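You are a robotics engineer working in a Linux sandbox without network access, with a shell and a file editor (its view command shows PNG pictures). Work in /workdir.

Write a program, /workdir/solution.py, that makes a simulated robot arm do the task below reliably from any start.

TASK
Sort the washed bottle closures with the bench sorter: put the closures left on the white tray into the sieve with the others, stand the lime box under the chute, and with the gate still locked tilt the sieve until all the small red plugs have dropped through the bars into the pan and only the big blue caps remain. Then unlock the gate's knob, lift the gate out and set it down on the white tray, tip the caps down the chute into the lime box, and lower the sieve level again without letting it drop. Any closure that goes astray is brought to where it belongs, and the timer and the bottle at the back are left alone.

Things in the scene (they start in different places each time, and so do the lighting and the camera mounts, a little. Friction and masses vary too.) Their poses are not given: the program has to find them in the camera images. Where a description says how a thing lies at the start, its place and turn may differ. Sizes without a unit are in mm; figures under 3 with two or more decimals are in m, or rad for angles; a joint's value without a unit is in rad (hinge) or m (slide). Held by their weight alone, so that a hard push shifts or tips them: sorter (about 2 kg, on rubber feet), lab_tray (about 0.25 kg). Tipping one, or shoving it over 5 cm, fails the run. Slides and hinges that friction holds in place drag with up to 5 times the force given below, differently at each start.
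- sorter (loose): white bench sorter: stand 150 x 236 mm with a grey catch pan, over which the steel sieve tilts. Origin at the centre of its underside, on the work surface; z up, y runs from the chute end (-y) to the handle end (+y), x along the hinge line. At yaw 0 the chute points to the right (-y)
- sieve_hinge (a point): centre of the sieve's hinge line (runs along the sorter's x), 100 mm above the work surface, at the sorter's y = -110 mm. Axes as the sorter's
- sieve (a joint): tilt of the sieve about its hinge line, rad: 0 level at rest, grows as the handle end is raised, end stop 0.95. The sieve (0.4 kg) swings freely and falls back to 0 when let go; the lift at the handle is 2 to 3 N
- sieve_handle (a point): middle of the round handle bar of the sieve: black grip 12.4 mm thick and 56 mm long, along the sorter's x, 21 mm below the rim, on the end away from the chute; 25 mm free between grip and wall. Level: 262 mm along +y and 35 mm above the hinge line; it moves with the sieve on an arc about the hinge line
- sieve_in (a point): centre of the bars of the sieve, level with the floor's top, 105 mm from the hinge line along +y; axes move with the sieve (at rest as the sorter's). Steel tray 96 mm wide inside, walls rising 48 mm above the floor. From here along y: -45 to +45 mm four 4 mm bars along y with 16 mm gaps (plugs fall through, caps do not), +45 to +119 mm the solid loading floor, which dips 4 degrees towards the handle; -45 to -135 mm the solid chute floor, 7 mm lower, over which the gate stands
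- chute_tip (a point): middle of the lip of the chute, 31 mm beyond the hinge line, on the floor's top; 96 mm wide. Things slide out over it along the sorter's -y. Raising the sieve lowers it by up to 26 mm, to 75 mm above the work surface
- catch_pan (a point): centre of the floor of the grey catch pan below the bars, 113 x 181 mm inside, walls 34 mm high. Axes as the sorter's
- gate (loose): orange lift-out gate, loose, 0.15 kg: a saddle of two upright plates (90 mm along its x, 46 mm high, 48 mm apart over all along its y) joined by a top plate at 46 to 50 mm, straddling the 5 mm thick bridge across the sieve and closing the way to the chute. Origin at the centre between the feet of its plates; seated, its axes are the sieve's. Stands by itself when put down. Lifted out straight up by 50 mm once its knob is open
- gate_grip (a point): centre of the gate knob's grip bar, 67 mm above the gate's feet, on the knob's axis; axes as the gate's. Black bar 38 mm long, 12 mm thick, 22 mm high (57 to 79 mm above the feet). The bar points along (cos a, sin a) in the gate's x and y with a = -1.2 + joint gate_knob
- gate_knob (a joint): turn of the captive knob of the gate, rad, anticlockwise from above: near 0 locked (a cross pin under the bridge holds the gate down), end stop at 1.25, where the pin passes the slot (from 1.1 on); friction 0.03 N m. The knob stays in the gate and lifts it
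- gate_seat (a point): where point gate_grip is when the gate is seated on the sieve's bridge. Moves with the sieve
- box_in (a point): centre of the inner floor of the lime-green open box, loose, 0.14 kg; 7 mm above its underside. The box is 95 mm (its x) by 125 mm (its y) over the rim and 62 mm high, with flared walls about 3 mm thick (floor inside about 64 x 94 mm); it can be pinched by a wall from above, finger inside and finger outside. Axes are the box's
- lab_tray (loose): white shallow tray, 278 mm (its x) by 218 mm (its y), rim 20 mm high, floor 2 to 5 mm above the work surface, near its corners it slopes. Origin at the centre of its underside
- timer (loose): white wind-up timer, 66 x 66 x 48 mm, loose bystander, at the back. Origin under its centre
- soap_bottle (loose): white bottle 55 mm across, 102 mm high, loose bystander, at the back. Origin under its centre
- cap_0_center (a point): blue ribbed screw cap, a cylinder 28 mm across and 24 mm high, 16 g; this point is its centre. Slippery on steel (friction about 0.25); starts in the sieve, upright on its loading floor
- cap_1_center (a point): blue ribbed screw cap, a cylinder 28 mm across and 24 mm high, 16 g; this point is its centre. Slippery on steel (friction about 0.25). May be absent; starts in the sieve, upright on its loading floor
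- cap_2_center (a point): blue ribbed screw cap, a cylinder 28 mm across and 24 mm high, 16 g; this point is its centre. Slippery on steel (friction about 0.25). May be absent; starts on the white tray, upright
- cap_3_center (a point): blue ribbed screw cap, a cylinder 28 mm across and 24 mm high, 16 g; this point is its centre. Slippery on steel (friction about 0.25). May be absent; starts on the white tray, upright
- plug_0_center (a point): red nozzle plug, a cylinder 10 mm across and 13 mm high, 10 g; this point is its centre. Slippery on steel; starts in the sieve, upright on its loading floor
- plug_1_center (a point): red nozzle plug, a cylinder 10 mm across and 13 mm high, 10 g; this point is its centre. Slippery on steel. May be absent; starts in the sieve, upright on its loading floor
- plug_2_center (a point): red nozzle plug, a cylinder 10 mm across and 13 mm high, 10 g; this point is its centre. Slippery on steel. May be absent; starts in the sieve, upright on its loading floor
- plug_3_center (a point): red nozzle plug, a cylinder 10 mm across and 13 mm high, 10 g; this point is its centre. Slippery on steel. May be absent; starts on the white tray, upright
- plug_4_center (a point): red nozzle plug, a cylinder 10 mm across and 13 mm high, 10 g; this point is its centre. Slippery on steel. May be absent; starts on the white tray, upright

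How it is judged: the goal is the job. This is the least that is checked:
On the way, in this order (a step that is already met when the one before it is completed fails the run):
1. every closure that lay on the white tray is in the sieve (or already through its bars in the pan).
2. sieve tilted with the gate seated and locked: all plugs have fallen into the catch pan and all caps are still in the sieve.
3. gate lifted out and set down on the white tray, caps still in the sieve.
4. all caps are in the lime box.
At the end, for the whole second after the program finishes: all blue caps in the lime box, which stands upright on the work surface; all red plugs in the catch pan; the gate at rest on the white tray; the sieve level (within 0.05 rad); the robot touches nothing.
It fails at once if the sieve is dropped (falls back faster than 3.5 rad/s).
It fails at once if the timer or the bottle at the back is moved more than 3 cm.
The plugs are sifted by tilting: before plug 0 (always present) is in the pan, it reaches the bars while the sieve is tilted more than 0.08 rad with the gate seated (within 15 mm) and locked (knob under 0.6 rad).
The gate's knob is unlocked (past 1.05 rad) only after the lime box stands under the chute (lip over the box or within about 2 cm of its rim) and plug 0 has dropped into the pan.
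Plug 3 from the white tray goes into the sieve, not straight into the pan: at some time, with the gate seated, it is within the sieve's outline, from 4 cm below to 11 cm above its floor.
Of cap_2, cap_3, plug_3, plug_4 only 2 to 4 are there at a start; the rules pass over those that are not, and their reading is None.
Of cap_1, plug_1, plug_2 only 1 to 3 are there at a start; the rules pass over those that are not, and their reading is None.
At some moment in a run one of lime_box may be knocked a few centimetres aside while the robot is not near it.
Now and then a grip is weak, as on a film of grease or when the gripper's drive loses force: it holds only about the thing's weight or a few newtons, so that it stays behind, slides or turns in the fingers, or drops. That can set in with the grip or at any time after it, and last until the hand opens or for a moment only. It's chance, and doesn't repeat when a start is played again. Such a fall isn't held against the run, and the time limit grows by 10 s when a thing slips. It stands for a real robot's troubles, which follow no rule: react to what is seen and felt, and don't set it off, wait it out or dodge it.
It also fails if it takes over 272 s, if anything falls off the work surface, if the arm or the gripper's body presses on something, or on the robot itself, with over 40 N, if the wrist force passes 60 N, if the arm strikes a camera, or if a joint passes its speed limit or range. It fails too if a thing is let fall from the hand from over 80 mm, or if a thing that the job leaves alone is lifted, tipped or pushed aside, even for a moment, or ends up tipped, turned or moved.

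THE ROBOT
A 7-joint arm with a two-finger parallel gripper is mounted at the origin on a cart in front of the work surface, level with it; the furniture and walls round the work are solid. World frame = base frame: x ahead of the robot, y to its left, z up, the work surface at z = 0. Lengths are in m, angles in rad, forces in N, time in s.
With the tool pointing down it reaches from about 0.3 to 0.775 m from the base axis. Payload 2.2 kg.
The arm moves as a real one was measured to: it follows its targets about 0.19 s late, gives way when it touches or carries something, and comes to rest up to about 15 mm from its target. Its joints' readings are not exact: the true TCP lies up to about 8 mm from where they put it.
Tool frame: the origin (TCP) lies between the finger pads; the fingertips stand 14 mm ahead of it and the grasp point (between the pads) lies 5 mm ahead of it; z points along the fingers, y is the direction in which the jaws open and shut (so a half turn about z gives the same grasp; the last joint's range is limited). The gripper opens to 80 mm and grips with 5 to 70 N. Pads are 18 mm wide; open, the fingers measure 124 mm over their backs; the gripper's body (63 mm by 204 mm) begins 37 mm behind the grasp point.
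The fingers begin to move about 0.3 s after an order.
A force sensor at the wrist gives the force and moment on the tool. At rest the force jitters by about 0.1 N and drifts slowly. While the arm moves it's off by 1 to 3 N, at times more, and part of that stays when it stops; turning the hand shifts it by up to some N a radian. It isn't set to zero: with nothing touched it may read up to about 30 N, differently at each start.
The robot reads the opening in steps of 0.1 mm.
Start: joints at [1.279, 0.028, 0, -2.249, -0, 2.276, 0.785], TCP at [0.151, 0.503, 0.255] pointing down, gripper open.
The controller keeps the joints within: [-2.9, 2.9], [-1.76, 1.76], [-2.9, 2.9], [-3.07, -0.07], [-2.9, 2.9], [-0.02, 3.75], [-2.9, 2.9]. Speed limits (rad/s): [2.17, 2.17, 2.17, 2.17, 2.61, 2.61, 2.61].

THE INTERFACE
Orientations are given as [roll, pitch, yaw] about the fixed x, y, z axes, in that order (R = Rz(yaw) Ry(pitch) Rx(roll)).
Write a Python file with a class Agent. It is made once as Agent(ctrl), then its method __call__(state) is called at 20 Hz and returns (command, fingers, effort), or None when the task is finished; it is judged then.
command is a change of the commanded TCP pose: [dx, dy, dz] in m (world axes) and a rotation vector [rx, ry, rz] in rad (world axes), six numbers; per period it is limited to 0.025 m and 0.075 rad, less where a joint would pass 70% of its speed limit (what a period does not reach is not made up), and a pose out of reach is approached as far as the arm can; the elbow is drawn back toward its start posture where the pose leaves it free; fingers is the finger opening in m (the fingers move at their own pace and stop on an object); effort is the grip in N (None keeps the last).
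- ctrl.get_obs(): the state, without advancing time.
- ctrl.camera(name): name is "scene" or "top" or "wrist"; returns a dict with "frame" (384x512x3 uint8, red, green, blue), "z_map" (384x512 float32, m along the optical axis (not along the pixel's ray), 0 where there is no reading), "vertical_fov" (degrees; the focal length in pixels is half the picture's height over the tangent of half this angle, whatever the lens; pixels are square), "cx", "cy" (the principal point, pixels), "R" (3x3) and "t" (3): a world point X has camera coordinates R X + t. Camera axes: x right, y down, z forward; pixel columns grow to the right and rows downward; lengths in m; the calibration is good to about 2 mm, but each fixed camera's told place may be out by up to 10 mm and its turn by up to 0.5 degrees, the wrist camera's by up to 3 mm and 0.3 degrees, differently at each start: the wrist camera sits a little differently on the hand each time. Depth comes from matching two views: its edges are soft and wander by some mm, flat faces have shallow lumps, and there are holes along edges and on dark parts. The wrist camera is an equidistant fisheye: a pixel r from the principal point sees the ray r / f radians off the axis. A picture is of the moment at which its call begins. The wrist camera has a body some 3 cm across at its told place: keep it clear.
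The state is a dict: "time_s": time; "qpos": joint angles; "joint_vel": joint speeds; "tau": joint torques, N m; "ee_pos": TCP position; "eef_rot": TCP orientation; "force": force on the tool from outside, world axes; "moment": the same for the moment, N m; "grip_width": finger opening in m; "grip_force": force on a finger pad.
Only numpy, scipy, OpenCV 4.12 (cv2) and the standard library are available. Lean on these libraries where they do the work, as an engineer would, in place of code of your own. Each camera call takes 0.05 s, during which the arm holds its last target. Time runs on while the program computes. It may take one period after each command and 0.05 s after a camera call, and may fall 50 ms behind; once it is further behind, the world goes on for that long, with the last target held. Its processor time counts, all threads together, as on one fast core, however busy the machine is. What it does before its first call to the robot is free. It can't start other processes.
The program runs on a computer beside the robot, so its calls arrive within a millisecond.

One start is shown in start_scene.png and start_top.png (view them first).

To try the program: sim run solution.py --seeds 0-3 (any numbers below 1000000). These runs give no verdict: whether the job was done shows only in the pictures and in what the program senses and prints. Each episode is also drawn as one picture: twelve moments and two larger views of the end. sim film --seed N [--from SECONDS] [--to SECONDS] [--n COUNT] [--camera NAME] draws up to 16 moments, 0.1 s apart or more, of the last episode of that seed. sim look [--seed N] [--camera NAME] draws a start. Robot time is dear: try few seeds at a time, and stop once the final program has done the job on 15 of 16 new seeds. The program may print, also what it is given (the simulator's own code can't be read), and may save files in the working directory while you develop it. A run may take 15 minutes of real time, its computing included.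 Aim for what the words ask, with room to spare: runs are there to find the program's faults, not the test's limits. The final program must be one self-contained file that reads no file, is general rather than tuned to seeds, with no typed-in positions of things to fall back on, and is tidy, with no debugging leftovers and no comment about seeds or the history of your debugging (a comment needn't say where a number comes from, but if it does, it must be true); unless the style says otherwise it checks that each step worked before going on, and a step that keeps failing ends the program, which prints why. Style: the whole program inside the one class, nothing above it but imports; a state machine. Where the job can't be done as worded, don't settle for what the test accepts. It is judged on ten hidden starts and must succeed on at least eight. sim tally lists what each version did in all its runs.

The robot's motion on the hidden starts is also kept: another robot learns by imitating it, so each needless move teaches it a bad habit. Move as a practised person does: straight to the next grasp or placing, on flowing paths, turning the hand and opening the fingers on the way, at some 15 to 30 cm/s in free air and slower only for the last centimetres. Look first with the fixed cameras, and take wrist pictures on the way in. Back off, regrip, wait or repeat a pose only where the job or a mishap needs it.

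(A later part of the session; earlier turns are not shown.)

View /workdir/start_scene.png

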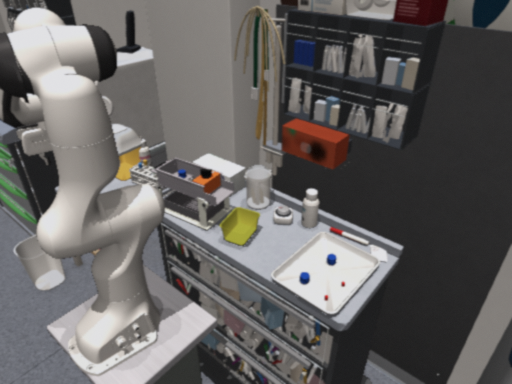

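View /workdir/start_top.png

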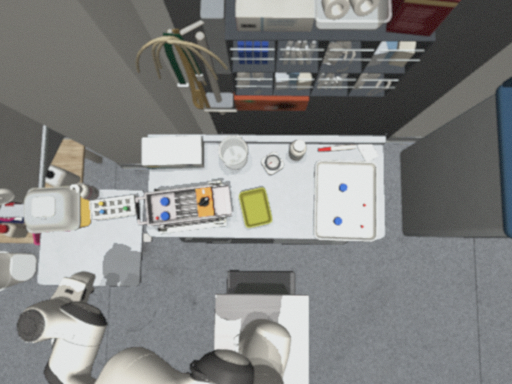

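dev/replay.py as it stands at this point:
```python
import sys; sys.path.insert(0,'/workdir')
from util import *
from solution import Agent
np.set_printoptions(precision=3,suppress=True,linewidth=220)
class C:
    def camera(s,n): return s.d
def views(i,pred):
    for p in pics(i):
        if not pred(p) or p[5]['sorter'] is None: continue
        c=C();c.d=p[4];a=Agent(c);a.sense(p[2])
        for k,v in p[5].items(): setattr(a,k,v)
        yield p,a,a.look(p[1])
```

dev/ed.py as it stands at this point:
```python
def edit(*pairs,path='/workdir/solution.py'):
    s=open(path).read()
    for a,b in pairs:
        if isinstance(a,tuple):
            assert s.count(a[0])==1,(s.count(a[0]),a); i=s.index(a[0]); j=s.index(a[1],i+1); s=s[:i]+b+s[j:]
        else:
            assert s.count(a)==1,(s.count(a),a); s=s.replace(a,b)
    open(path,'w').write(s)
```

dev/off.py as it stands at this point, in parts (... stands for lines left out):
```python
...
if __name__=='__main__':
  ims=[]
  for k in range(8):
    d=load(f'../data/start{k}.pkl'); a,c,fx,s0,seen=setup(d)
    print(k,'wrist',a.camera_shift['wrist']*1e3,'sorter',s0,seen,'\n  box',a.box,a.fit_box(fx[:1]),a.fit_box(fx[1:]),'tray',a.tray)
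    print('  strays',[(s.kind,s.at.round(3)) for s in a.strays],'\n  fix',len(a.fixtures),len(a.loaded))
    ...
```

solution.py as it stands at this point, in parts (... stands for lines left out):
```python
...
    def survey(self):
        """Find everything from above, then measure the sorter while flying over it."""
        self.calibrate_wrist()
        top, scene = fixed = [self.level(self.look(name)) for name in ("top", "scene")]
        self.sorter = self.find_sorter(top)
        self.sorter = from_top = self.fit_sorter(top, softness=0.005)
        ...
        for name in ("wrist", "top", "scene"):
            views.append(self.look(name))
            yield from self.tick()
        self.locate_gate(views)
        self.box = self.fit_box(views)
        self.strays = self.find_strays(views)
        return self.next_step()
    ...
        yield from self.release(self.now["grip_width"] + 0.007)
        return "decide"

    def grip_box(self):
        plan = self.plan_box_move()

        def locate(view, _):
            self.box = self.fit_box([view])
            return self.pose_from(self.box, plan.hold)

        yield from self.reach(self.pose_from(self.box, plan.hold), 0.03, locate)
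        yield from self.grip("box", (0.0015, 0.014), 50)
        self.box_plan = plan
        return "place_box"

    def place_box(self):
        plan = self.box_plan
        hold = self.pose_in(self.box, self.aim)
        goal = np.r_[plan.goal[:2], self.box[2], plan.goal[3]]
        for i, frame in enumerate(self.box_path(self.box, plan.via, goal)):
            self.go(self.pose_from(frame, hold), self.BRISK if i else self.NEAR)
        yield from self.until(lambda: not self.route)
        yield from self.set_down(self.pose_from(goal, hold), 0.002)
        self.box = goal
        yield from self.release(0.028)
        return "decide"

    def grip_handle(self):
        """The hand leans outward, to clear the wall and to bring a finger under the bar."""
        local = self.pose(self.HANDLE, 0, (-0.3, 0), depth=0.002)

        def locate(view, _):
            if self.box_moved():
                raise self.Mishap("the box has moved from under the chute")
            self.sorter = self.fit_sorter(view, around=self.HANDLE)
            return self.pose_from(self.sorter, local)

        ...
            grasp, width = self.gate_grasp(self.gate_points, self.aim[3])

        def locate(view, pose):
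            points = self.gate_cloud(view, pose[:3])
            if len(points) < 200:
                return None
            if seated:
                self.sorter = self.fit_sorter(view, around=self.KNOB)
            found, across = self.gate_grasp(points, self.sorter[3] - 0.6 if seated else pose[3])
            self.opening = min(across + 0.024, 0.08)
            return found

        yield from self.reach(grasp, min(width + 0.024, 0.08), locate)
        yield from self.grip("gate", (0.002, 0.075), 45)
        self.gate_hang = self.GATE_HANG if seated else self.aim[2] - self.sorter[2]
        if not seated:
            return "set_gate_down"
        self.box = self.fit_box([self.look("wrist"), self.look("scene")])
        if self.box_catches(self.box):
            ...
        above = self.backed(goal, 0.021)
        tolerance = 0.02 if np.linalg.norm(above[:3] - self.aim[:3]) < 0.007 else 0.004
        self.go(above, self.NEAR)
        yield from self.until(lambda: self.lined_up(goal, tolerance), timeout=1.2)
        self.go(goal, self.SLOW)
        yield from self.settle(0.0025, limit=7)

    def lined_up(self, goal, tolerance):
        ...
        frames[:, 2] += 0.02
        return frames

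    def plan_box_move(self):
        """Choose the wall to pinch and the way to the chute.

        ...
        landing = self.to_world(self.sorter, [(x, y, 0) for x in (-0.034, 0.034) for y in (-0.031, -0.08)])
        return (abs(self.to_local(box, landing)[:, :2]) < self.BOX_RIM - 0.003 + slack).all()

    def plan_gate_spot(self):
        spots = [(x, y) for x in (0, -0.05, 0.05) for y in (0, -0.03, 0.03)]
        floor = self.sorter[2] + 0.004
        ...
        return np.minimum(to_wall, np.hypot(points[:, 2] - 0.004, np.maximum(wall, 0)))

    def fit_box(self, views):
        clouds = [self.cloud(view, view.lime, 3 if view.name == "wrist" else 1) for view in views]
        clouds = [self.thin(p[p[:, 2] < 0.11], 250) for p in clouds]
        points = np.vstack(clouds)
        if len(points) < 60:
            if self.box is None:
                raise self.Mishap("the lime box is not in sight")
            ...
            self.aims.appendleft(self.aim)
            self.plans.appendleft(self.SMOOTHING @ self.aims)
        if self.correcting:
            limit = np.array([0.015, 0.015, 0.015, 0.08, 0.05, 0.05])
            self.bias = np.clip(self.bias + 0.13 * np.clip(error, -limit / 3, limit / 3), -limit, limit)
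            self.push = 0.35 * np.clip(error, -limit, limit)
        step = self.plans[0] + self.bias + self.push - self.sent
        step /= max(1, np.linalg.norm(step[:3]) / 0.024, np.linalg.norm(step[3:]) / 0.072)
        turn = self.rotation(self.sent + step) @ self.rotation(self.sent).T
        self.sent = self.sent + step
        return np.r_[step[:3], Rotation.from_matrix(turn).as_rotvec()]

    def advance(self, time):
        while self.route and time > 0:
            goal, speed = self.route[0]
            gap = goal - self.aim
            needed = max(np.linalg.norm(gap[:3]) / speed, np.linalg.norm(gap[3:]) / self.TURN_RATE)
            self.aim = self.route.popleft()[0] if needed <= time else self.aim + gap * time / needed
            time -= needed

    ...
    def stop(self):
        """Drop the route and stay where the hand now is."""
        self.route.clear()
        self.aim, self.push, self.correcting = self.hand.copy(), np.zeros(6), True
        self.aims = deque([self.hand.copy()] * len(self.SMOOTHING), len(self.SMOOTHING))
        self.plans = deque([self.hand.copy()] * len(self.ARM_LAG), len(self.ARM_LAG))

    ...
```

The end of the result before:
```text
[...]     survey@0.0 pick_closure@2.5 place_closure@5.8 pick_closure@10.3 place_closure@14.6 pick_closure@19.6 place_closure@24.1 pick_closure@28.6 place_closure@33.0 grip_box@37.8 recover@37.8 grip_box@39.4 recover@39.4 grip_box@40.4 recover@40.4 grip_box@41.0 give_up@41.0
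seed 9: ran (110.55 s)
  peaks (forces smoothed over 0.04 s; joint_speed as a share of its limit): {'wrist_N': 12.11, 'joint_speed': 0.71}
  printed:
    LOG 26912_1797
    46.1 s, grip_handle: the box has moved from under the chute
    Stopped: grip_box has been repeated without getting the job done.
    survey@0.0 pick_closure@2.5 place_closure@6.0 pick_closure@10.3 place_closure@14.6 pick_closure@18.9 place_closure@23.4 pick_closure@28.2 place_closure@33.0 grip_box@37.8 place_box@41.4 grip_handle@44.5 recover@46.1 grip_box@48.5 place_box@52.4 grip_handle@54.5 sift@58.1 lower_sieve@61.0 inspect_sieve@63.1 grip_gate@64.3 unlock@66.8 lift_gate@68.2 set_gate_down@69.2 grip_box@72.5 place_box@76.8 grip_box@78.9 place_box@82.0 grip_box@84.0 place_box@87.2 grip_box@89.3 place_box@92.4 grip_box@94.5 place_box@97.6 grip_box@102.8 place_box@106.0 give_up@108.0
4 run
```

```bash
cd /workdir/dev; python3 - <<'E'
from replay import *
import shutil
np.set_printoptions(precision=4)
for i,t0 in [('26612_1749',56),('26912_1796',30),('26912_1797',37)]:
  p=None;print(i)
  for l in loadall(f'../data/log_{i}.pkl'):
    k=(str(l['sorter']),str(l['box']))
    if k!=p and l['st']['time_s']>t0 and l['st']['time_s']<t0+48: print('  %.1f'%l['st']['time_s'],l['name'],*k,'hand',l['hand'][:4])
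    p=k
sheet('26612_1749',t0=58,t1=77,sc=.8,n=16);shutil.copy('../pics/w.png','../pics/w1.png')
sheet('26912_1797',t0=41,t1=84,sc=.8,n=24);shutil.copy('../pics/w.png','../pics/w2.png')
sheet('26912_1796',t0=37,t1=40,cam=('top','scene'),sc=.8,n=4)
plog('26912_1797',66,90)
E
```

View /workdir/pics/w1.png

View /workdir/pics/w2.png

View /workdir/pics/w.png

View /workdir/pics/p.png

```text
26612_1749
  58.4 inspect_sieve [ 0.4495  0.1329  0.0035 -0.0016] [ 0.4426  0.0581  0.0017 -1.5152] hand [0.4546 0.4008 0.1454 0.0046]
  60.5 grip_box [ 0.4495  0.1329  0.0035 -0.0016] [ 0.4465  0.0578  0.0014 -1.5608] hand [ 0.3991  0.0964  0.1878 -1.3502]
  61.0 grip_box [ 0.4495  0.1329  0.0035 -0.0016] [ 0.4463  0.0587  0.001  -1.5583] hand [ 0.3743  0.0396  0.1108 -1.5381]
  65.0 place_box [ 0.4495  0.1329  0.0035 -0.0016] [ 0.4494  0.0694  0.001  -1.5723] hand [ 0.3932  0.0523  0.0541 -1.5728]
  65.8 grip_gate [ 0.4495  0.1329  0.0035 -0.0016] [ 0.4479  0.0684  0.0048 -1.569 ] hand [ 0.3955  0.0519  0.0462 -1.5744]
  66.8 grip_gate [ 0.4526  0.1307  0.0026 -0.0016] [ 0.4479  0.0684  0.0048 -1.569 ] hand [ 0.4143  0.1092  0.1968 -1.4264]
  69.2 grip_gate [ 0.4516  0.1299  0.0017 -0.0019] [ 0.4479  0.0684  0.0048 -1.569 ] hand [0.4518 0.1557 0.2181 1.2047]
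  74.2 grip_gate [ 0.4516  0.1299  0.0017 -0.0019] [ 0.4494  0.0675  0.0023 -1.5375] hand [ 0.4505  0.1782  0.26   -1.0257]
  74.3 grip_gate [ 0.4521  0.1316  0.0028 -0.004 ] [ 0.4494  0.0675  0.0023 -1.5375] hand [ 0.4502  0.1781  0.2601 -1.0256]
  74.8 grip_gate [ 0.4516  0.1317  0.0027 -0.0045] [ 0.4494  0.0675  0.0023 -1.5375] hand [ 0.4472  0.1735  0.2393 -1.2187]
  76.5 unlock [ 0.4516  0.1317  0.0027 -0.0045] [ 0.45    0.0693  0.0017 -1.5425] hand [ 0.4534  0.1761  0.1855 -1.1968]
  82.5 grip_handle [ 0.4516  0.1317  0.0027 -0.0045] [ 0.4476  0.067   0.0027 -1.5459] hand [ 0.4947 -0.2865  0.0816  0.0243]
  85.3 grip_handle [ 0.4513  0.1335  0.0025 -0.0048] [ 0.4476  0.067   0.0027 -1.5459] hand [ 0.4542  0.3062  0.206  -0.0004]
  85.8 grip_handle [ 0.4491  0.1331  0.0033 -0.0063] [ 0.4476  0.067   0.0027 -1.5459] hand [ 0.4536  0.4018  0.1843 -0.0056]
  92.2 inspect_sieve [ 0.4491  0.1331  0.0033 -0.0063] [ 0.4472  0.0676  0.0042 -1.4704] hand [ 0.4523  0.3992  0.1422 -0.0146]
26912_1796
  35.6 place_closure [0.4554 0.0786 0.0015 0.0421] [0.5176 0.0197 0.0029 0.9195] hand [0.4369 0.1621 0.2329 0.4632]
  36.1 place_closure [0.4535 0.0807 0.0022 0.042 ] [0.5176 0.0197 0.0029 0.9195] hand [0.4319 0.2643 0.2022 0.4573]
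  37.8 recover [0.4535 0.0807 0.0022 0.042 ] [0.518  0.0194 0.002  0.9146] hand [0.44   0.2718 0.1509 0.4592]
  39.4 recover [0.4535 0.0807 0.0022 0.042 ] [0.5173 0.0179 0.0026 0.9205] hand [0.4393 0.2723 0.25   0.4586]
  40.4 recover [0.4535 0.0807 0.0022 0.042 ] [0.5175 0.0177 0.0031 0.9042] hand [0.4405 0.2733 0.2603 0.4591]
  41.0 give_up [0.4535 0.0807 0.0022 0.042 ] [0.5181 0.0183 0.0032 0.911 ] hand [0.4405 0.2733 0.2603 0.4592]
26912_1797
  37.8 grip_box [ 0.4377  0.1104  0.0022 -0.1553] [ 0.4876 -0.0186  0.0011  1.066 ] hand [ 0.4854  0.284   0.1505 -0.1579]
  39.3 grip_box [ 0.4377  0.1104  0.0022 -0.1553] [ 0.4926 -0.0205  0.0019  1.0399] hand [ 0.4642  0.0207  0.1688 -0.4201]
  39.8 grip_box [ 0.4377  0.1104  0.0022 -0.1553] [ 0.4937 -0.0213  0.0006  1.0409] hand [ 0.4617 -0.0615  0.1054 -0.5187]
  43.6 place_box [ 0.4377  0.1104  0.0022 -0.1553] [ 0.4255  0.0328  0.0006 -0.1553] hand [ 0.3808  0.0309  0.0566 -1.7305]
  44.5 grip_handle [ 0.4377  0.1104  0.0022 -0.1553] [ 0.4196  0.0281  0.0026 -0.1447] hand [ 0.3832  0.032   0.0571 -1.748 ]
  48.5 grip_box [ 0.4377  0.1104  0.0022 -0.1553] [ 0.3921  0.0022  0.0018 -0.1057] hand [ 0.4837  0.4056  0.2528 -0.1492]
  50.2 grip_box [ 0.4377  0.1104  0.0022 -0.1553] [ 0.3975  0.0029  0.002  -0.1125] hand [ 0.3645  0.0785  0.1711 -1.3842]
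  50.8 grip_box [ 0.4377  0.1104  0.0022 -0.1553] [ 0.3969  0.0027  0.0007 -0.1094] hand [ 0.3408  0.0082  0.1065 -1.6786]
  53.6 place_box [ 0.4377  0.1104  0.0022 -0.1553] [ 0.4255  0.0328  0.0007 -0.1553] hand [ 0.3805  0.0366  0.0553 -1.7202]
  54.5 grip_handle [ 0.4377  0.1104  0.0022 -0.1553] [ 0.4189  0.0341  0.002  -0.1319] hand [ 0.3809  0.0363  0.0531 -1.7249]
  56.1 grip_handle [ 0.4381  0.1099  0.0034 -0.1554] [ 0.4189  0.0341  0.002  -0.1319] hand [ 0.4467  0.2817  0.2114 -0.6149]
  56.7 grip_handle [ 0.4367  0.1102  0.0037 -0.1553] [ 0.4189  0.0341  0.002  -0.1319] hand [ 0.4797  0.3768  0.1846 -0.1934]
  63.1 inspect_sieve [ 0.4367  0.1102  0.0037 -0.1553] [ 0.4182  0.034   0.0025 -0.1575] hand [ 0.4789  0.3643  0.1384 -0.1597]
  64.5 grip_gate [ 0.4382  0.1078  0.0035 -0.1549] [ 0.4182  0.034   0.0025 -0.1575] hand [ 0.4369  0.2194  0.2383 -0.9564]
  65.2 grip_gate [ 0.439   0.1068  0.0028 -0.1547] [ 0.4182  0.034   0.0025 -0.1575] hand [ 0.4408  0.1495  0.2297 -1.1764]
  66.8 unlock [ 0.439   0.1068  0.0028 -0.1547] [ 0.4196  0.0338  0.0025 -0.1329] hand [ 0.4452  0.1512  0.1838 -1.1039]
  72.5 grip_box [ 0.439   0.1068  0.0028 -0.1547] [ 0.418   0.0323  0.0033 -0.1271] hand [ 0.4908 -0.2666  0.0774 -0.1296]
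  74.0 grip_box [ 0.439   0.1068  0.0028 -0.1547] [ 0.4244  0.0321  0.0011 -0.1579] hand [ 0.4052 -0.061   0.1131 -1.1922]
  74.5 grip_box [ 0.439   0.1068  0.0028 -0.1547] [ 0.4218  0.0331  0.0007 -0.1609] hand [ 0.3752  0.0161  0.1059 -1.6   ]
  78.0 place_box [ 0.439   0.1068  0.0028 -0.1547] [ 0.4269  0.0293  0.0007 -0.1547] hand [ 0.3826  0.0122  0.0562 -1.6832]
  78.9 grip_box [ 0.439   0.1068  0.0028 -0.1547] [ 0.4221  0.0156  0.0029 -0.0715] hand [ 0.3836 -0.0094  0.0563 -1.6341]
  79.1 grip_box [ 0.439   0.1068  0.0028 -0.1547] [ 0.4253  0.0151  0.001  -0.0625] hand [ 0.3848 -0.0134  0.0601 -1.6326]
  79.6 grip_box [ 0.439   0.1068  0.0028 -0.1547] [ 0.4253  0.0147  0.0006 -0.0568] hand [ 0.3791  0.0033  0.1011 -1.6143]
  83.2 place_box [ 0.439   0.1068  0.0028 -0.1547] [ 0.4269  0.0293  0.0006 -0.1547] hand [ 0.3817  0.0093  0.0561 -1.6583]
  84.0 grip_box [ 0.439   0.1068  0.0028 -0.1547] [ 0.4208  0.0124  0.0032 -0.0452] hand [ 0.3817 -0.0126  0.056  -1.6239]
  84.2 grip_box [ 0.439   0.1068  0.0028 -0.1547] [ 0.4236  0.0129  0.0007 -0.0449] hand [ 0.383  -0.0177  0.0599 -1.623 ]
  84.8 grip_box [ 0.439   0.1068  0.0028 -0.1547] [ 0.4232  0.0126  0.0006 -0.0298] hand [ 0.3769 -0.0006  0.1014 -1.597 ]
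```

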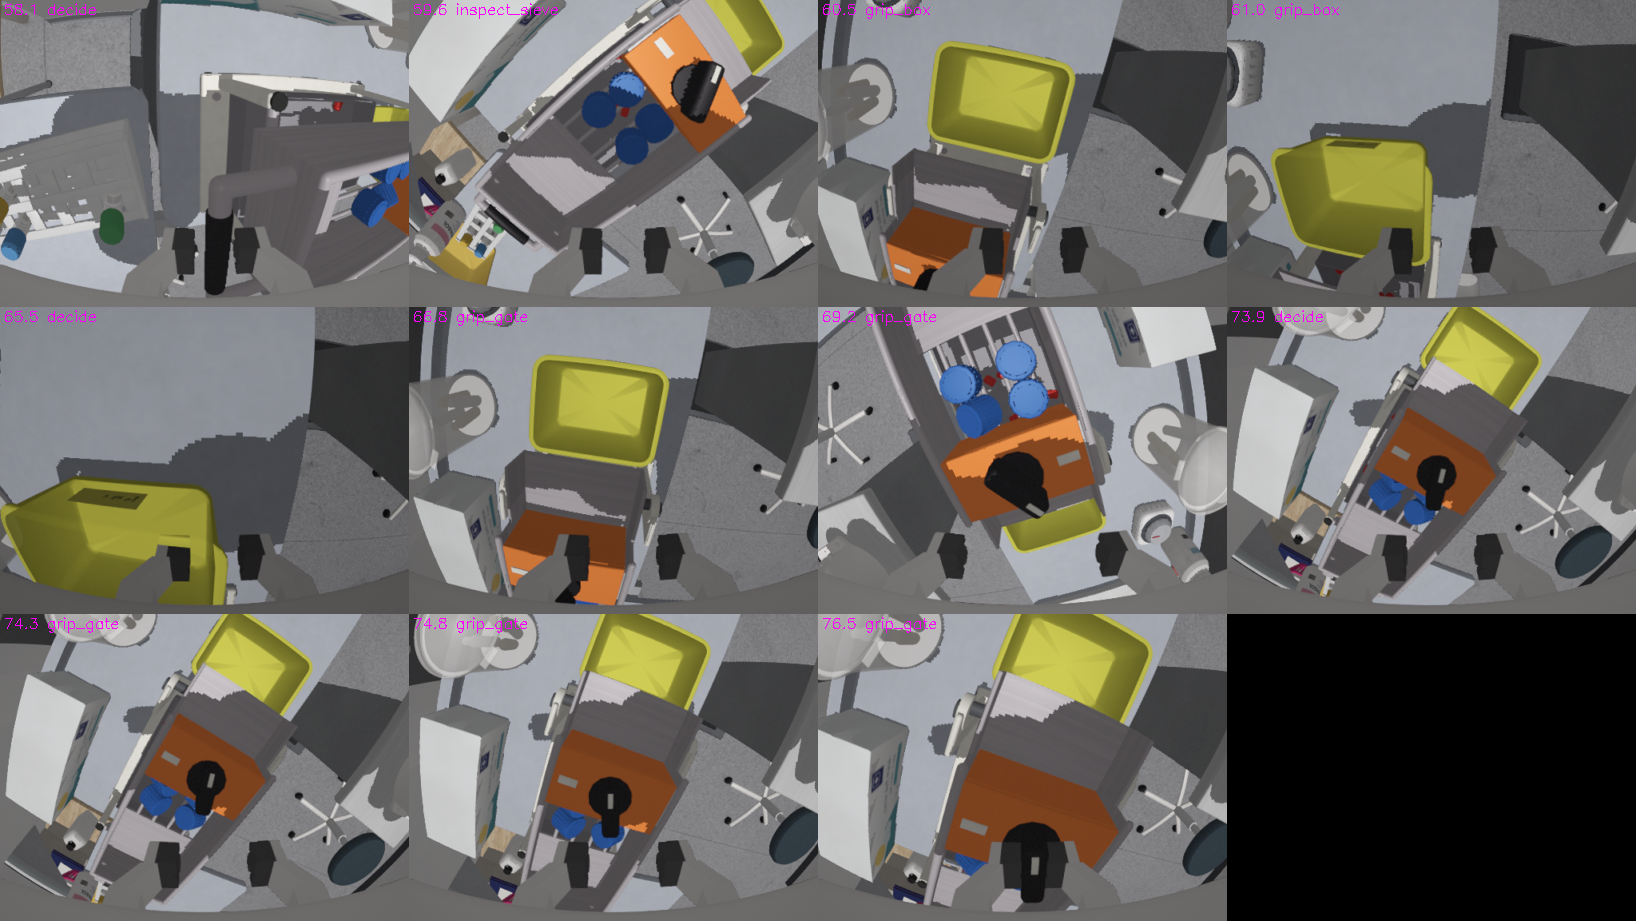

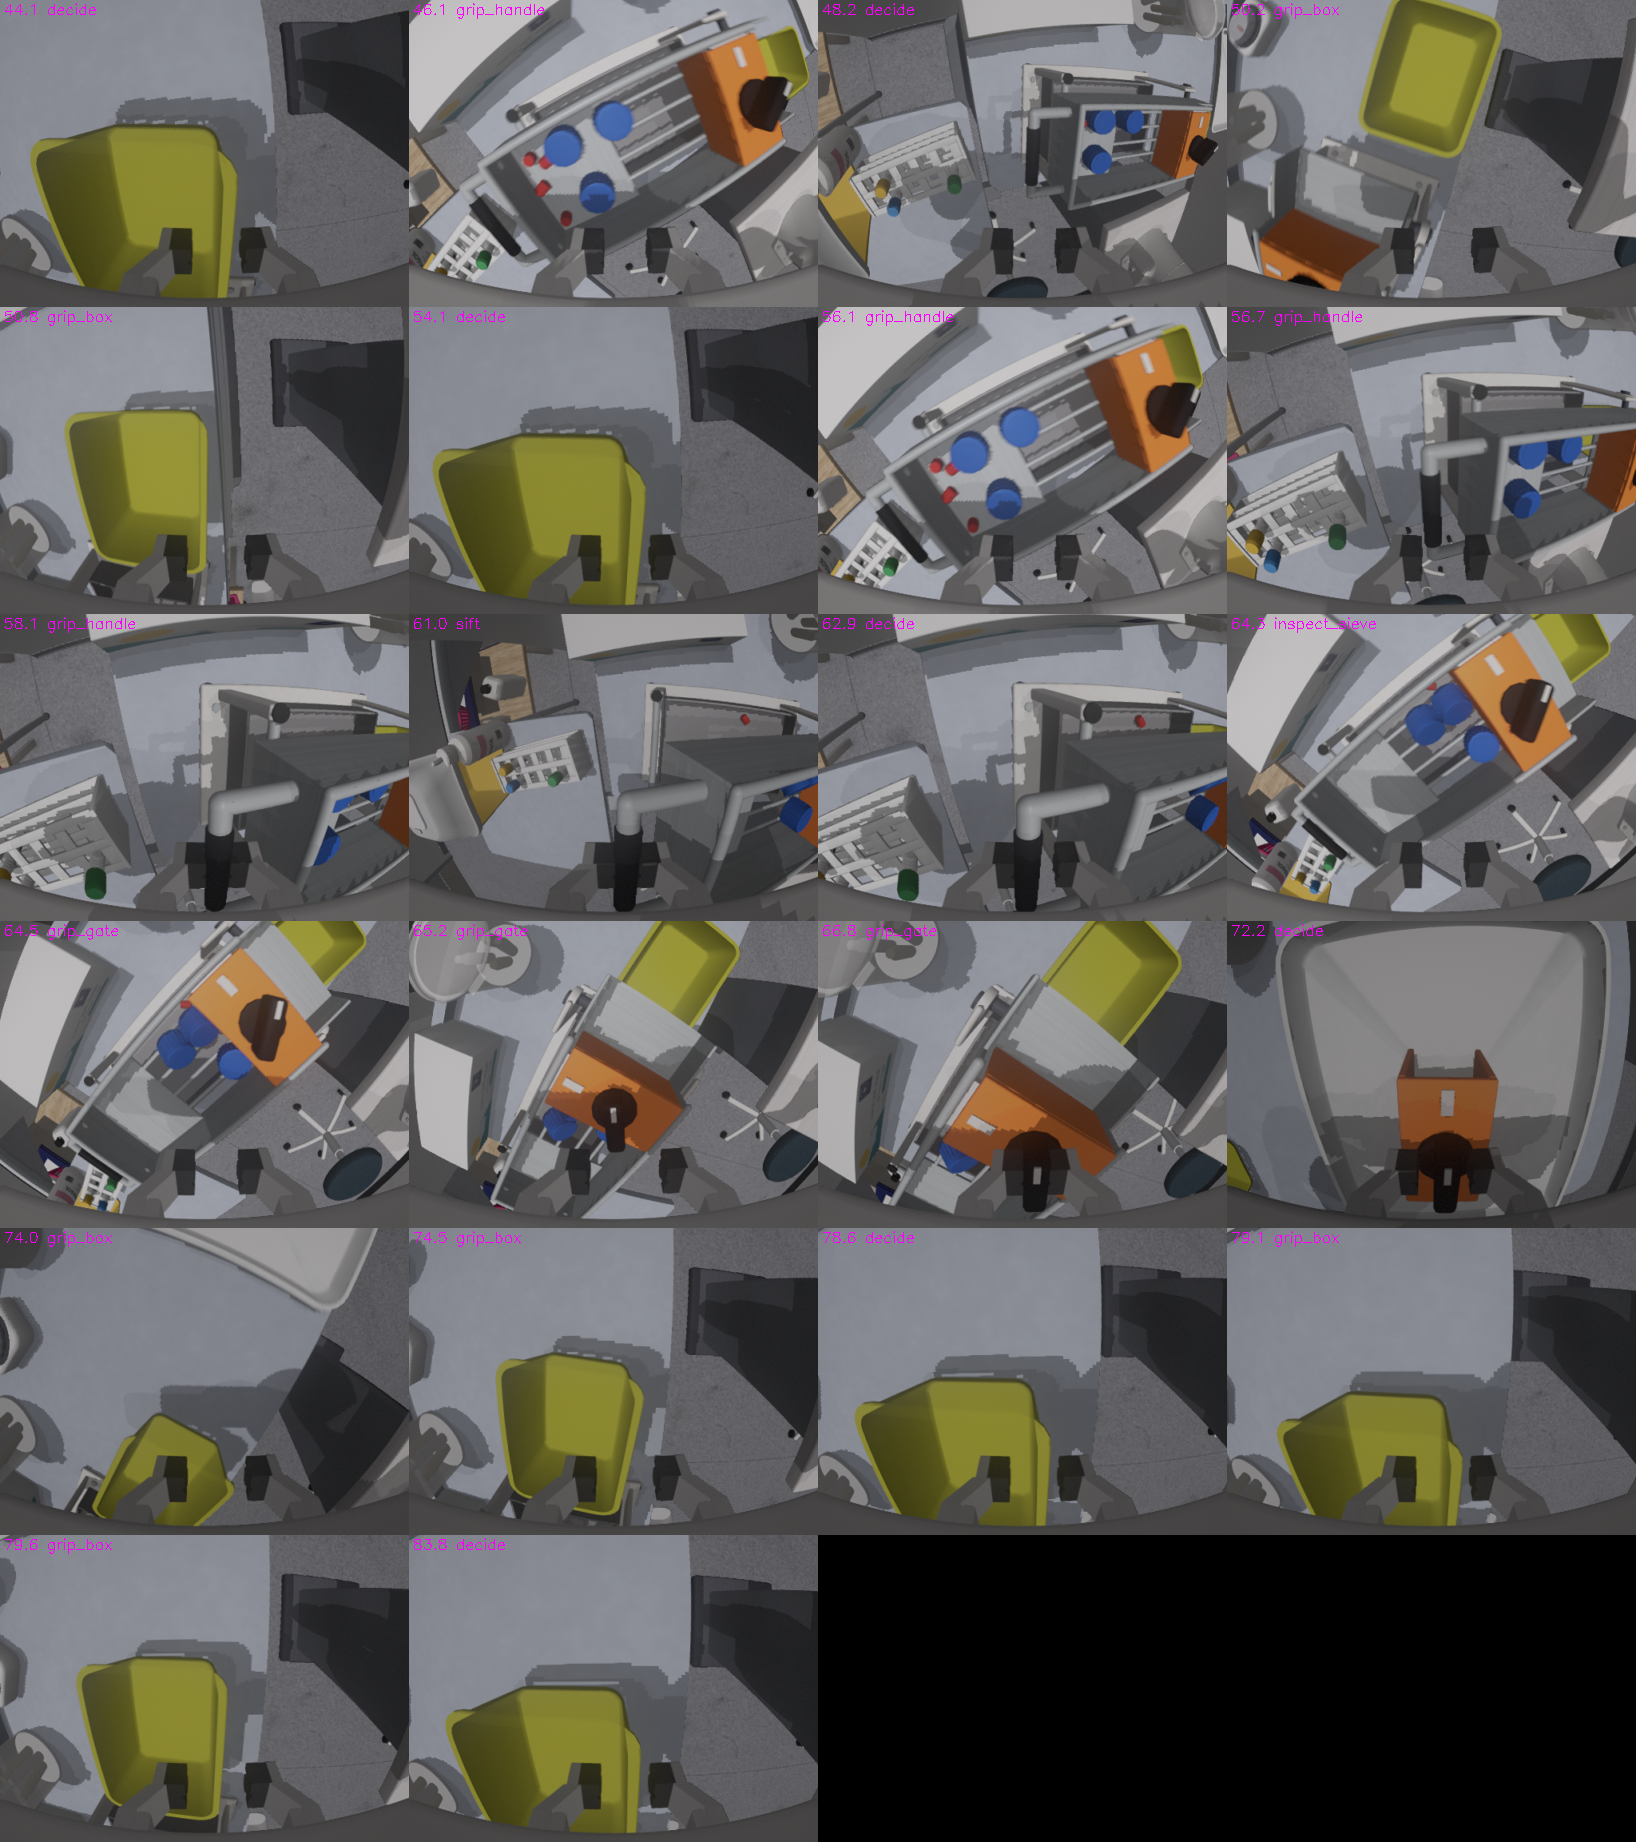

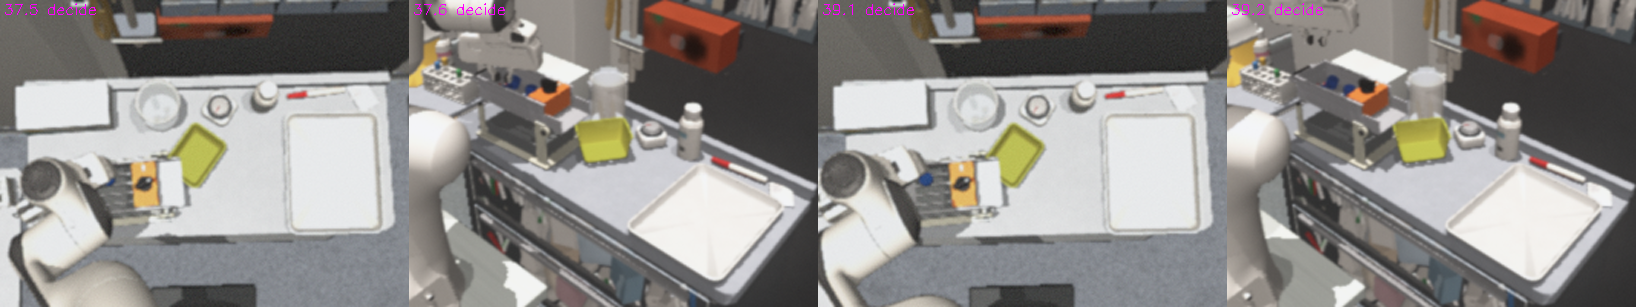

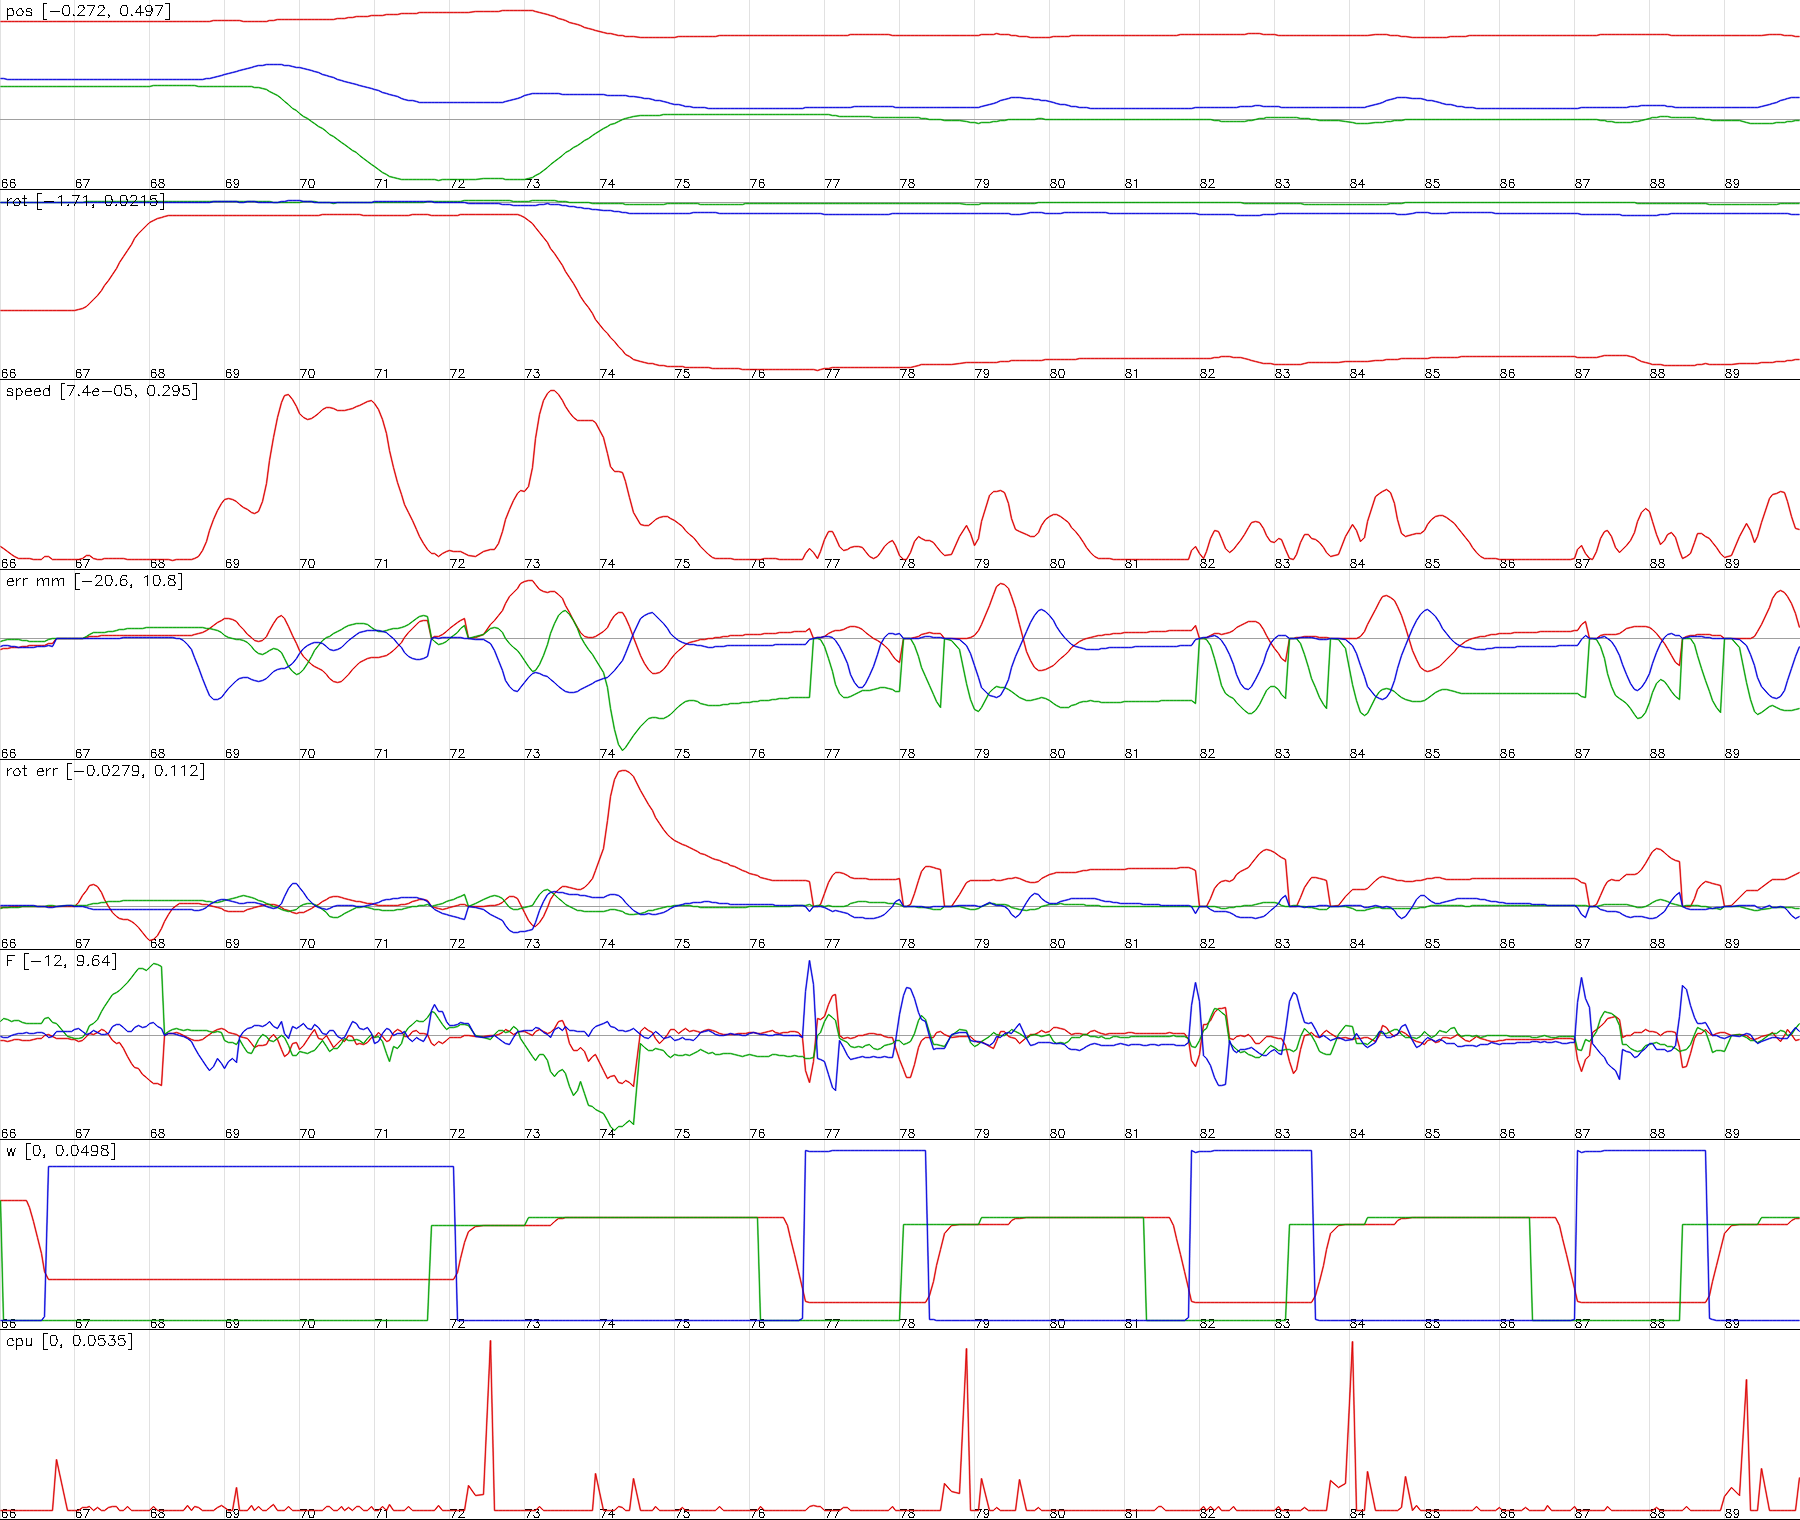

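```bash
cd /workdir/dev; python3 - <<'E'
from ed import edit
edit(
# servo
('''            limit = np.array([0.015, 0.015, 0.015, 0.08, 0.05, 0.05])
            self.bias = np.clip(self.bias + 0.13 * np.clip(error, -limit / 3, limit / 3), -limit, limit)
            self.push = 0.35 * np.clip(error, -limit, limit)
''','''            usual = np.array([0.005, 0.005, 0.005, 0.025, 0.017, 0.017])
            self.bias = np.clip(self.bias + 0.13 * np.clip(error, -usual, usual), -4 * usual, 4 * usual)
            self.push = 0.35 * np.clip(error, -3 * usual, 3 * usual)
'''),
('''        step /= max(1, np.linalg.norm(step[:3]) / 0.024, np.linalg.norm(step[3:]) / 0.072)
''','''        step /= max(1, self.duration(step, 0.33, 1.4) / self.PERIOD)
'''),
('''            needed = max(np.linalg.norm(gap[:3]) / speed, np.linalg.norm(gap[3:]) / self.TURN_RATE)
''','''            needed = self.duration(gap, speed, self.TURN_RATE)
'''),
('''    def advance(self''','''    def duration(self, move, speed, turn_rate):
        """Time for a move. The last joint also has to undo the swing of the arm about its base."""
        x, y = self.aim[:2]
        swing = (x * move[1] - y * move[0]) / (x * x + y * y)
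        turn = max(np.linalg.norm(move[3:]), abs(move[3] - swing) / 1.17)
        return max(np.linalg.norm(move[:3]) / speed, turn / turn_rate)

    def advance(self'''),
('''        self.aim, self.push, self.correcting = self.hand.copy(), np.zeros(6), True
''','''        self.sent = self.sent - self.bias
        self.aim, self.bias, self.push, self.correcting = self.hand.copy(), np.zeros(6), np.zeros(6), True
'''),
('''tolerance), timeout=1.2)
        self.go(goal, self.SLOW)
''','''tolerance), timeout=3)
        if not self.lined_up(goal, tolerance):
            raise self.Mishap("the hand does not line up")
        self.go(goal, self.SLOW)
'''),
# gate
(('            points = self.gate_cloud(view, pose[:3])','        yield from self.reach(grasp, min('),'''            points = self.gate_cloud(view, pose[:3])
            if len(points) < 200:
                return None
            if not seated:
                found, across = self.gate_grasp(points, pose[3])
                self.opening = min(across + 0.024, 0.08)
                return found
            self.sorter = self.fit_sorter(view, around=self.KNOB)
            found, across = self.gate_grasp(points, self.sorter[3] - 0.6)
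            expected = self.pose_from(self.sorter, local)
            whole_bar = 0.009 < across < 0.017 and np.linalg.norm(found[:2] - expected[:2]) < 0.007
            return found if whole_bar else expected

'''),
# box
(('    def grip_box','    def grip_handle'),'''    def grip_box(self):
        """Pinch a wall of the box. The close look at it also trues up the fixed cameras."""
        plan = self.box_plan = self.plan_box_move()

        def locate(view, _):
            self.box = self.fit_box([view])
            return self.pose_from(self.box, plan.hold)

        yield from self.reach(self.pose_from(self.box, plan.hold), 0.03, locate)
        for view in self.fixed_views:
            error = (self.box - self.fit_box([view]))[:3] * [1, 1, 0]
            if np.linalg.norm(error) < 0.01:
                self.shift_camera(view, error)
        yield from self.grip("box", (0.0015, 0.014), 50)
        self.box = self.fit_box([self.look("wrist")])
        return "place_box"

    def place_box(self):
        plan = self.box_plan
        hold = self.pose_in(self.box, self.aim)
        goal = np.r_[plan.goal[:2], self.box[2], plan.goal[3]]
        for i, frame in enumerate(self.box_path(self.box, plan.via, goal)):
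            self.go(self.pose_from(frame, hold), self.BRISK if i else self.NEAR)
        placed = self.pose_from(goal, hold)
        yield from self.until(lambda: not self.route)
        yield from self.until(lambda: np.linalg.norm(self.hand[:2] - placed[:2]) < 0.012, timeout=1.5)
        yield from self.set_down(placed, 0.002)
        self.box = goal
        yield from self.release(0.028)
        return "decide"

'''),
('''        self.locate_gate(views)
''','''        self.fixed_views = views[1:]
        self.locate_gate(views)
'''),
('top, scene = fixed = [','top, scene = fixed = self.fixed_views = ['),
(('    def plan_box_move','    def plan_gate_spot'),'''    def box_moves(self):
        """The ways to pinch a wall and stand the box under the chute, each with its cost.

        The hand ends beside the chute with its camera pointing away from it. The box
        stands across the chute, or along it if that spares much turning. The dearest
        moves only draw a hemmed-in box out to where it can be gripped afresh.
        """
        moves = []
        for quarter, side in product(range(-5, 6), (-1, 1)):
            across = quarter % 2 == 0
            yaw = quarter * np.pi / 2
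            ahead, left = np.array([np.cos(yaw), np.sin(yaw)]), np.array([-np.sin(yaw), np.cos(yaw)])
            wall = self.BOX_WALL[int(across)] + self.BOX_FLARE * 0.05
            for along in (0.018, -0.018) if across else (0.003, 0.028, -0.028):
                hold = self.pose([*(side * wall * left + along * ahead), 0.05], yaw,
                                 -side * self.BOX_FLARE * ahead, depth=0.004)
                if not self.yaw_allowed(self.pose_from(self.box, hold)):
                    continue
                if along > 0:
                    goal = np.r_[self.box_spot(across)[:2], self.box[2], self.sorter[3] - np.pi / 2 - yaw]
                    cost = (abs(goal[3] - self.box[3]) + (0 if across else 0.9 + 15 * along)
                            + 0.1 * self.pose_from(goal, hold)[0])
                    moves.append(SimpleNamespace(hold=hold, goal=goal, cost=cost))
                for x in (0, -0.03):
                    goal = np.r_[self.to_world(self.sorter, [x, -0.135, 0])[:2], self.box[2:]]
                    if np.linalg.norm(goal - self.box) > 0.035:
                        moves.append(SimpleNamespace(hold=hold, goal=goal, cost=7 + abs(along) + abs(x)))
        return moves

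    def plan_box_move(self):
        """The cheapest of the box's moves that has a free path for both box and hand."""
        shell = np.array([(x * half[0], y * half[1], z) for z in (0, 0.025, self.BOX_HEIGHT)
                          for half in [self.BOX_WALL + 0.002 + self.BOX_FLARE * z]
                          for x, y in product(np.linspace(-1, 1, 9), repeat=2)
                          if max(abs(x), abs(y)) == 1 and abs(x * y) < 1])
        bends = [(self.spin(self.sorter[3]) @ [x, y, 0])[:2] for x, y in (
            (0, 0), (0, -0.02), (-0.02, -0.02), (0.02, -0.02), (-0.02, 0), (0, -0.04),
            (-0.04, -0.02), (-0.04, -0.05), (-0.06, -0.03))]
        upper, lower = self.relief(box=False), self.relief(box=False, sieve=False)
        outline = self.hand_outline(0.03)
        prices = {0.012: 0, 0.008: 0.5, 0.004: 3, 0.002: 9}
        reliefs = {m: (self.widen(upper, m), self.widen(lower, m)) for m in prices}
        for move, margin in sorted(product(self.box_moves(), prices), key=lambda c: c[0].cost + prices[c[1]]):
            for_hand, for_box = reliefs[margin]
            hand = self.sweep(move.hold[None], outline)[0]
            if not self.passes([self.box, move.goal], hand, for_hand):
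                continue
            for move.via in bends:
                frames = self.box_path(self.box, move.via, move.goal)
                if (self.passes(frames[3:], shell, for_box) and self.passes(frames[1:3], shell, lower)
                        and self.passes(frames, hand, for_hand)):
                    return move
        raise self.Mishap("no free way for the box to the chute")

    def passes(self, frames, points, heights):
        return self.headroom(np.vstack([self.to_world(f, points) for f in frames]), heights)[0] > 0

    def box_spot(self, across):
        """Where the box's centre belongs: with its near rim 15 mm under the lip of the chute."""
        return self.to_world(self.sorter, [0, -0.016 - self.BOX_RIM[int(not across)], 0])

    def box_catches(self, box, slack=0.0):
        turn = box[3] - self.sorter[3]
        miss = box[:2] - self.box_spot(across=abs(np.sin(turn)) > 0.7)[:2]
        return np.linalg.norm(miss) < 0.012 + slack and abs(np.sin(2 * turn)) < 0.45

'''),
('''        clouds = [self.cloud(view, view.lime, 3 if view.name == "wrist" else 1) for view in views]
        clouds = [self.thin(p[p[:, 2] < 0.11], 250) for p in clouds]
        points = np.vstack(clouds)
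''','''        points = np.empty((0, 3))
        for view in views:
            close = view.name == "wrist"
            seen = self.cloud(view, view.lime, 3 if close else 1)
            if not close or len(seen) > 700:
                points = np.vstack([points, self.thin(seen[seen[:, 2] < 0.11], 400 if close else 200)])
'''),
)
E
cat > mc.py <<'E'
from off import *
import collections,glob
rng=np.random.default_rng(1)
D=[load(f'../data/start{k}.pkl') for k in range(8)]
for i in sorted(glob.glob('../data/269*')):
    P=pics(i.split('/')[-1]);D.append(dict(st=P[0][2],wrist=P[0][4],top=P[1][4],scene=P[2][4]))
cnt=collections.Counter();bad=[];ts=[]
sh=np.array([(x*.044,y*.059,.04) for x in np.linspace(-1,1,11) for y in np.linspace(-1,1,11)]+[(x*.037,y*.052,.004) for x in np.linspace(-1,1,11) for y in np.linspace(-1,1,11)])
def kind(a):
    t=time.process_time()
    try: m=a.plan_box_move()
    except a.Mishap: return 'fail'
    ts.append(time.process_time()-t)
    if m.cost>=7:
        b=a.box;a.box=m.goal
        try: r='two' if a.plan_box_move().cost<7 else 'fail2'
        except a.Mishap: r='fail2'
        a.box=b;return r
    return 'across' if abs(np.sin(m.goal[3]-a.sorter[3]))>.7 else 'along'
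for k,d in enumerate(D):
    a,c,fx,s0,seen=setup(d);a.strays=[];print(k,kind(a),end='; ');low=a.widen(a.relief(box=False,sieve=False),.004)
    for mode in('start','knock'):
      n=0
      for _ in range(2000):
        if n>=30: break
        if mode=='start': a.box=np.r_[rng.uniform(.41,.54),rng.uniform(-.11,.04),a.sorter[2],rng.uniform(-1.57,1.57)]
        else:
            ac=rng.random()<.7;an=rng.uniform(0,6.28);a.box=np.r_[a.box_spot(ac)+rng.uniform(.025,.05)*np.r_[np.cos(an),np.sin(an),0],a.sorter[3]+ac*np.pi/2+rng.uniform(-.2,.2)]
        if not a.passes([a.box],sh,low): continue
        n+=1;r=kind(a);cnt[mode,r]+=1
        if r.startswith('fail'): bad.append(cv2.resize(hm(a.relief())[::-1,::-1][40:240,170:420],None,fx=1.5,fy=1.5))
print('\n',sorted(cnt.items()),np.percentile(ts,[50,95,100]))
bad=bad[::max(1,len(bad)//15)][:15]
if bad:
    while len(bad)%5: bad.append(bad[0]*0)
    save('H',np.vstack([np.hstack(bad[i:i+5]) for i in range(0,len(bad),5)]))
E
OPENBLAS_NUM_THREADS=1 python3 mc.py
```

```text
0 across; 1 across; 2 across; 3 along; 4 across; 5 across; 6 across; 7 across; 8 across; 9 across; 10 along; 11 along; 
 [(('knock', 'across'), 251), (('knock', 'along'), 106), (('knock', 'fail'), 2), (('knock', 'two'), 1), (('start', 'across'), 199), (('start', 'along'), 161)] [0.0103 0.0112 0.0213]
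```

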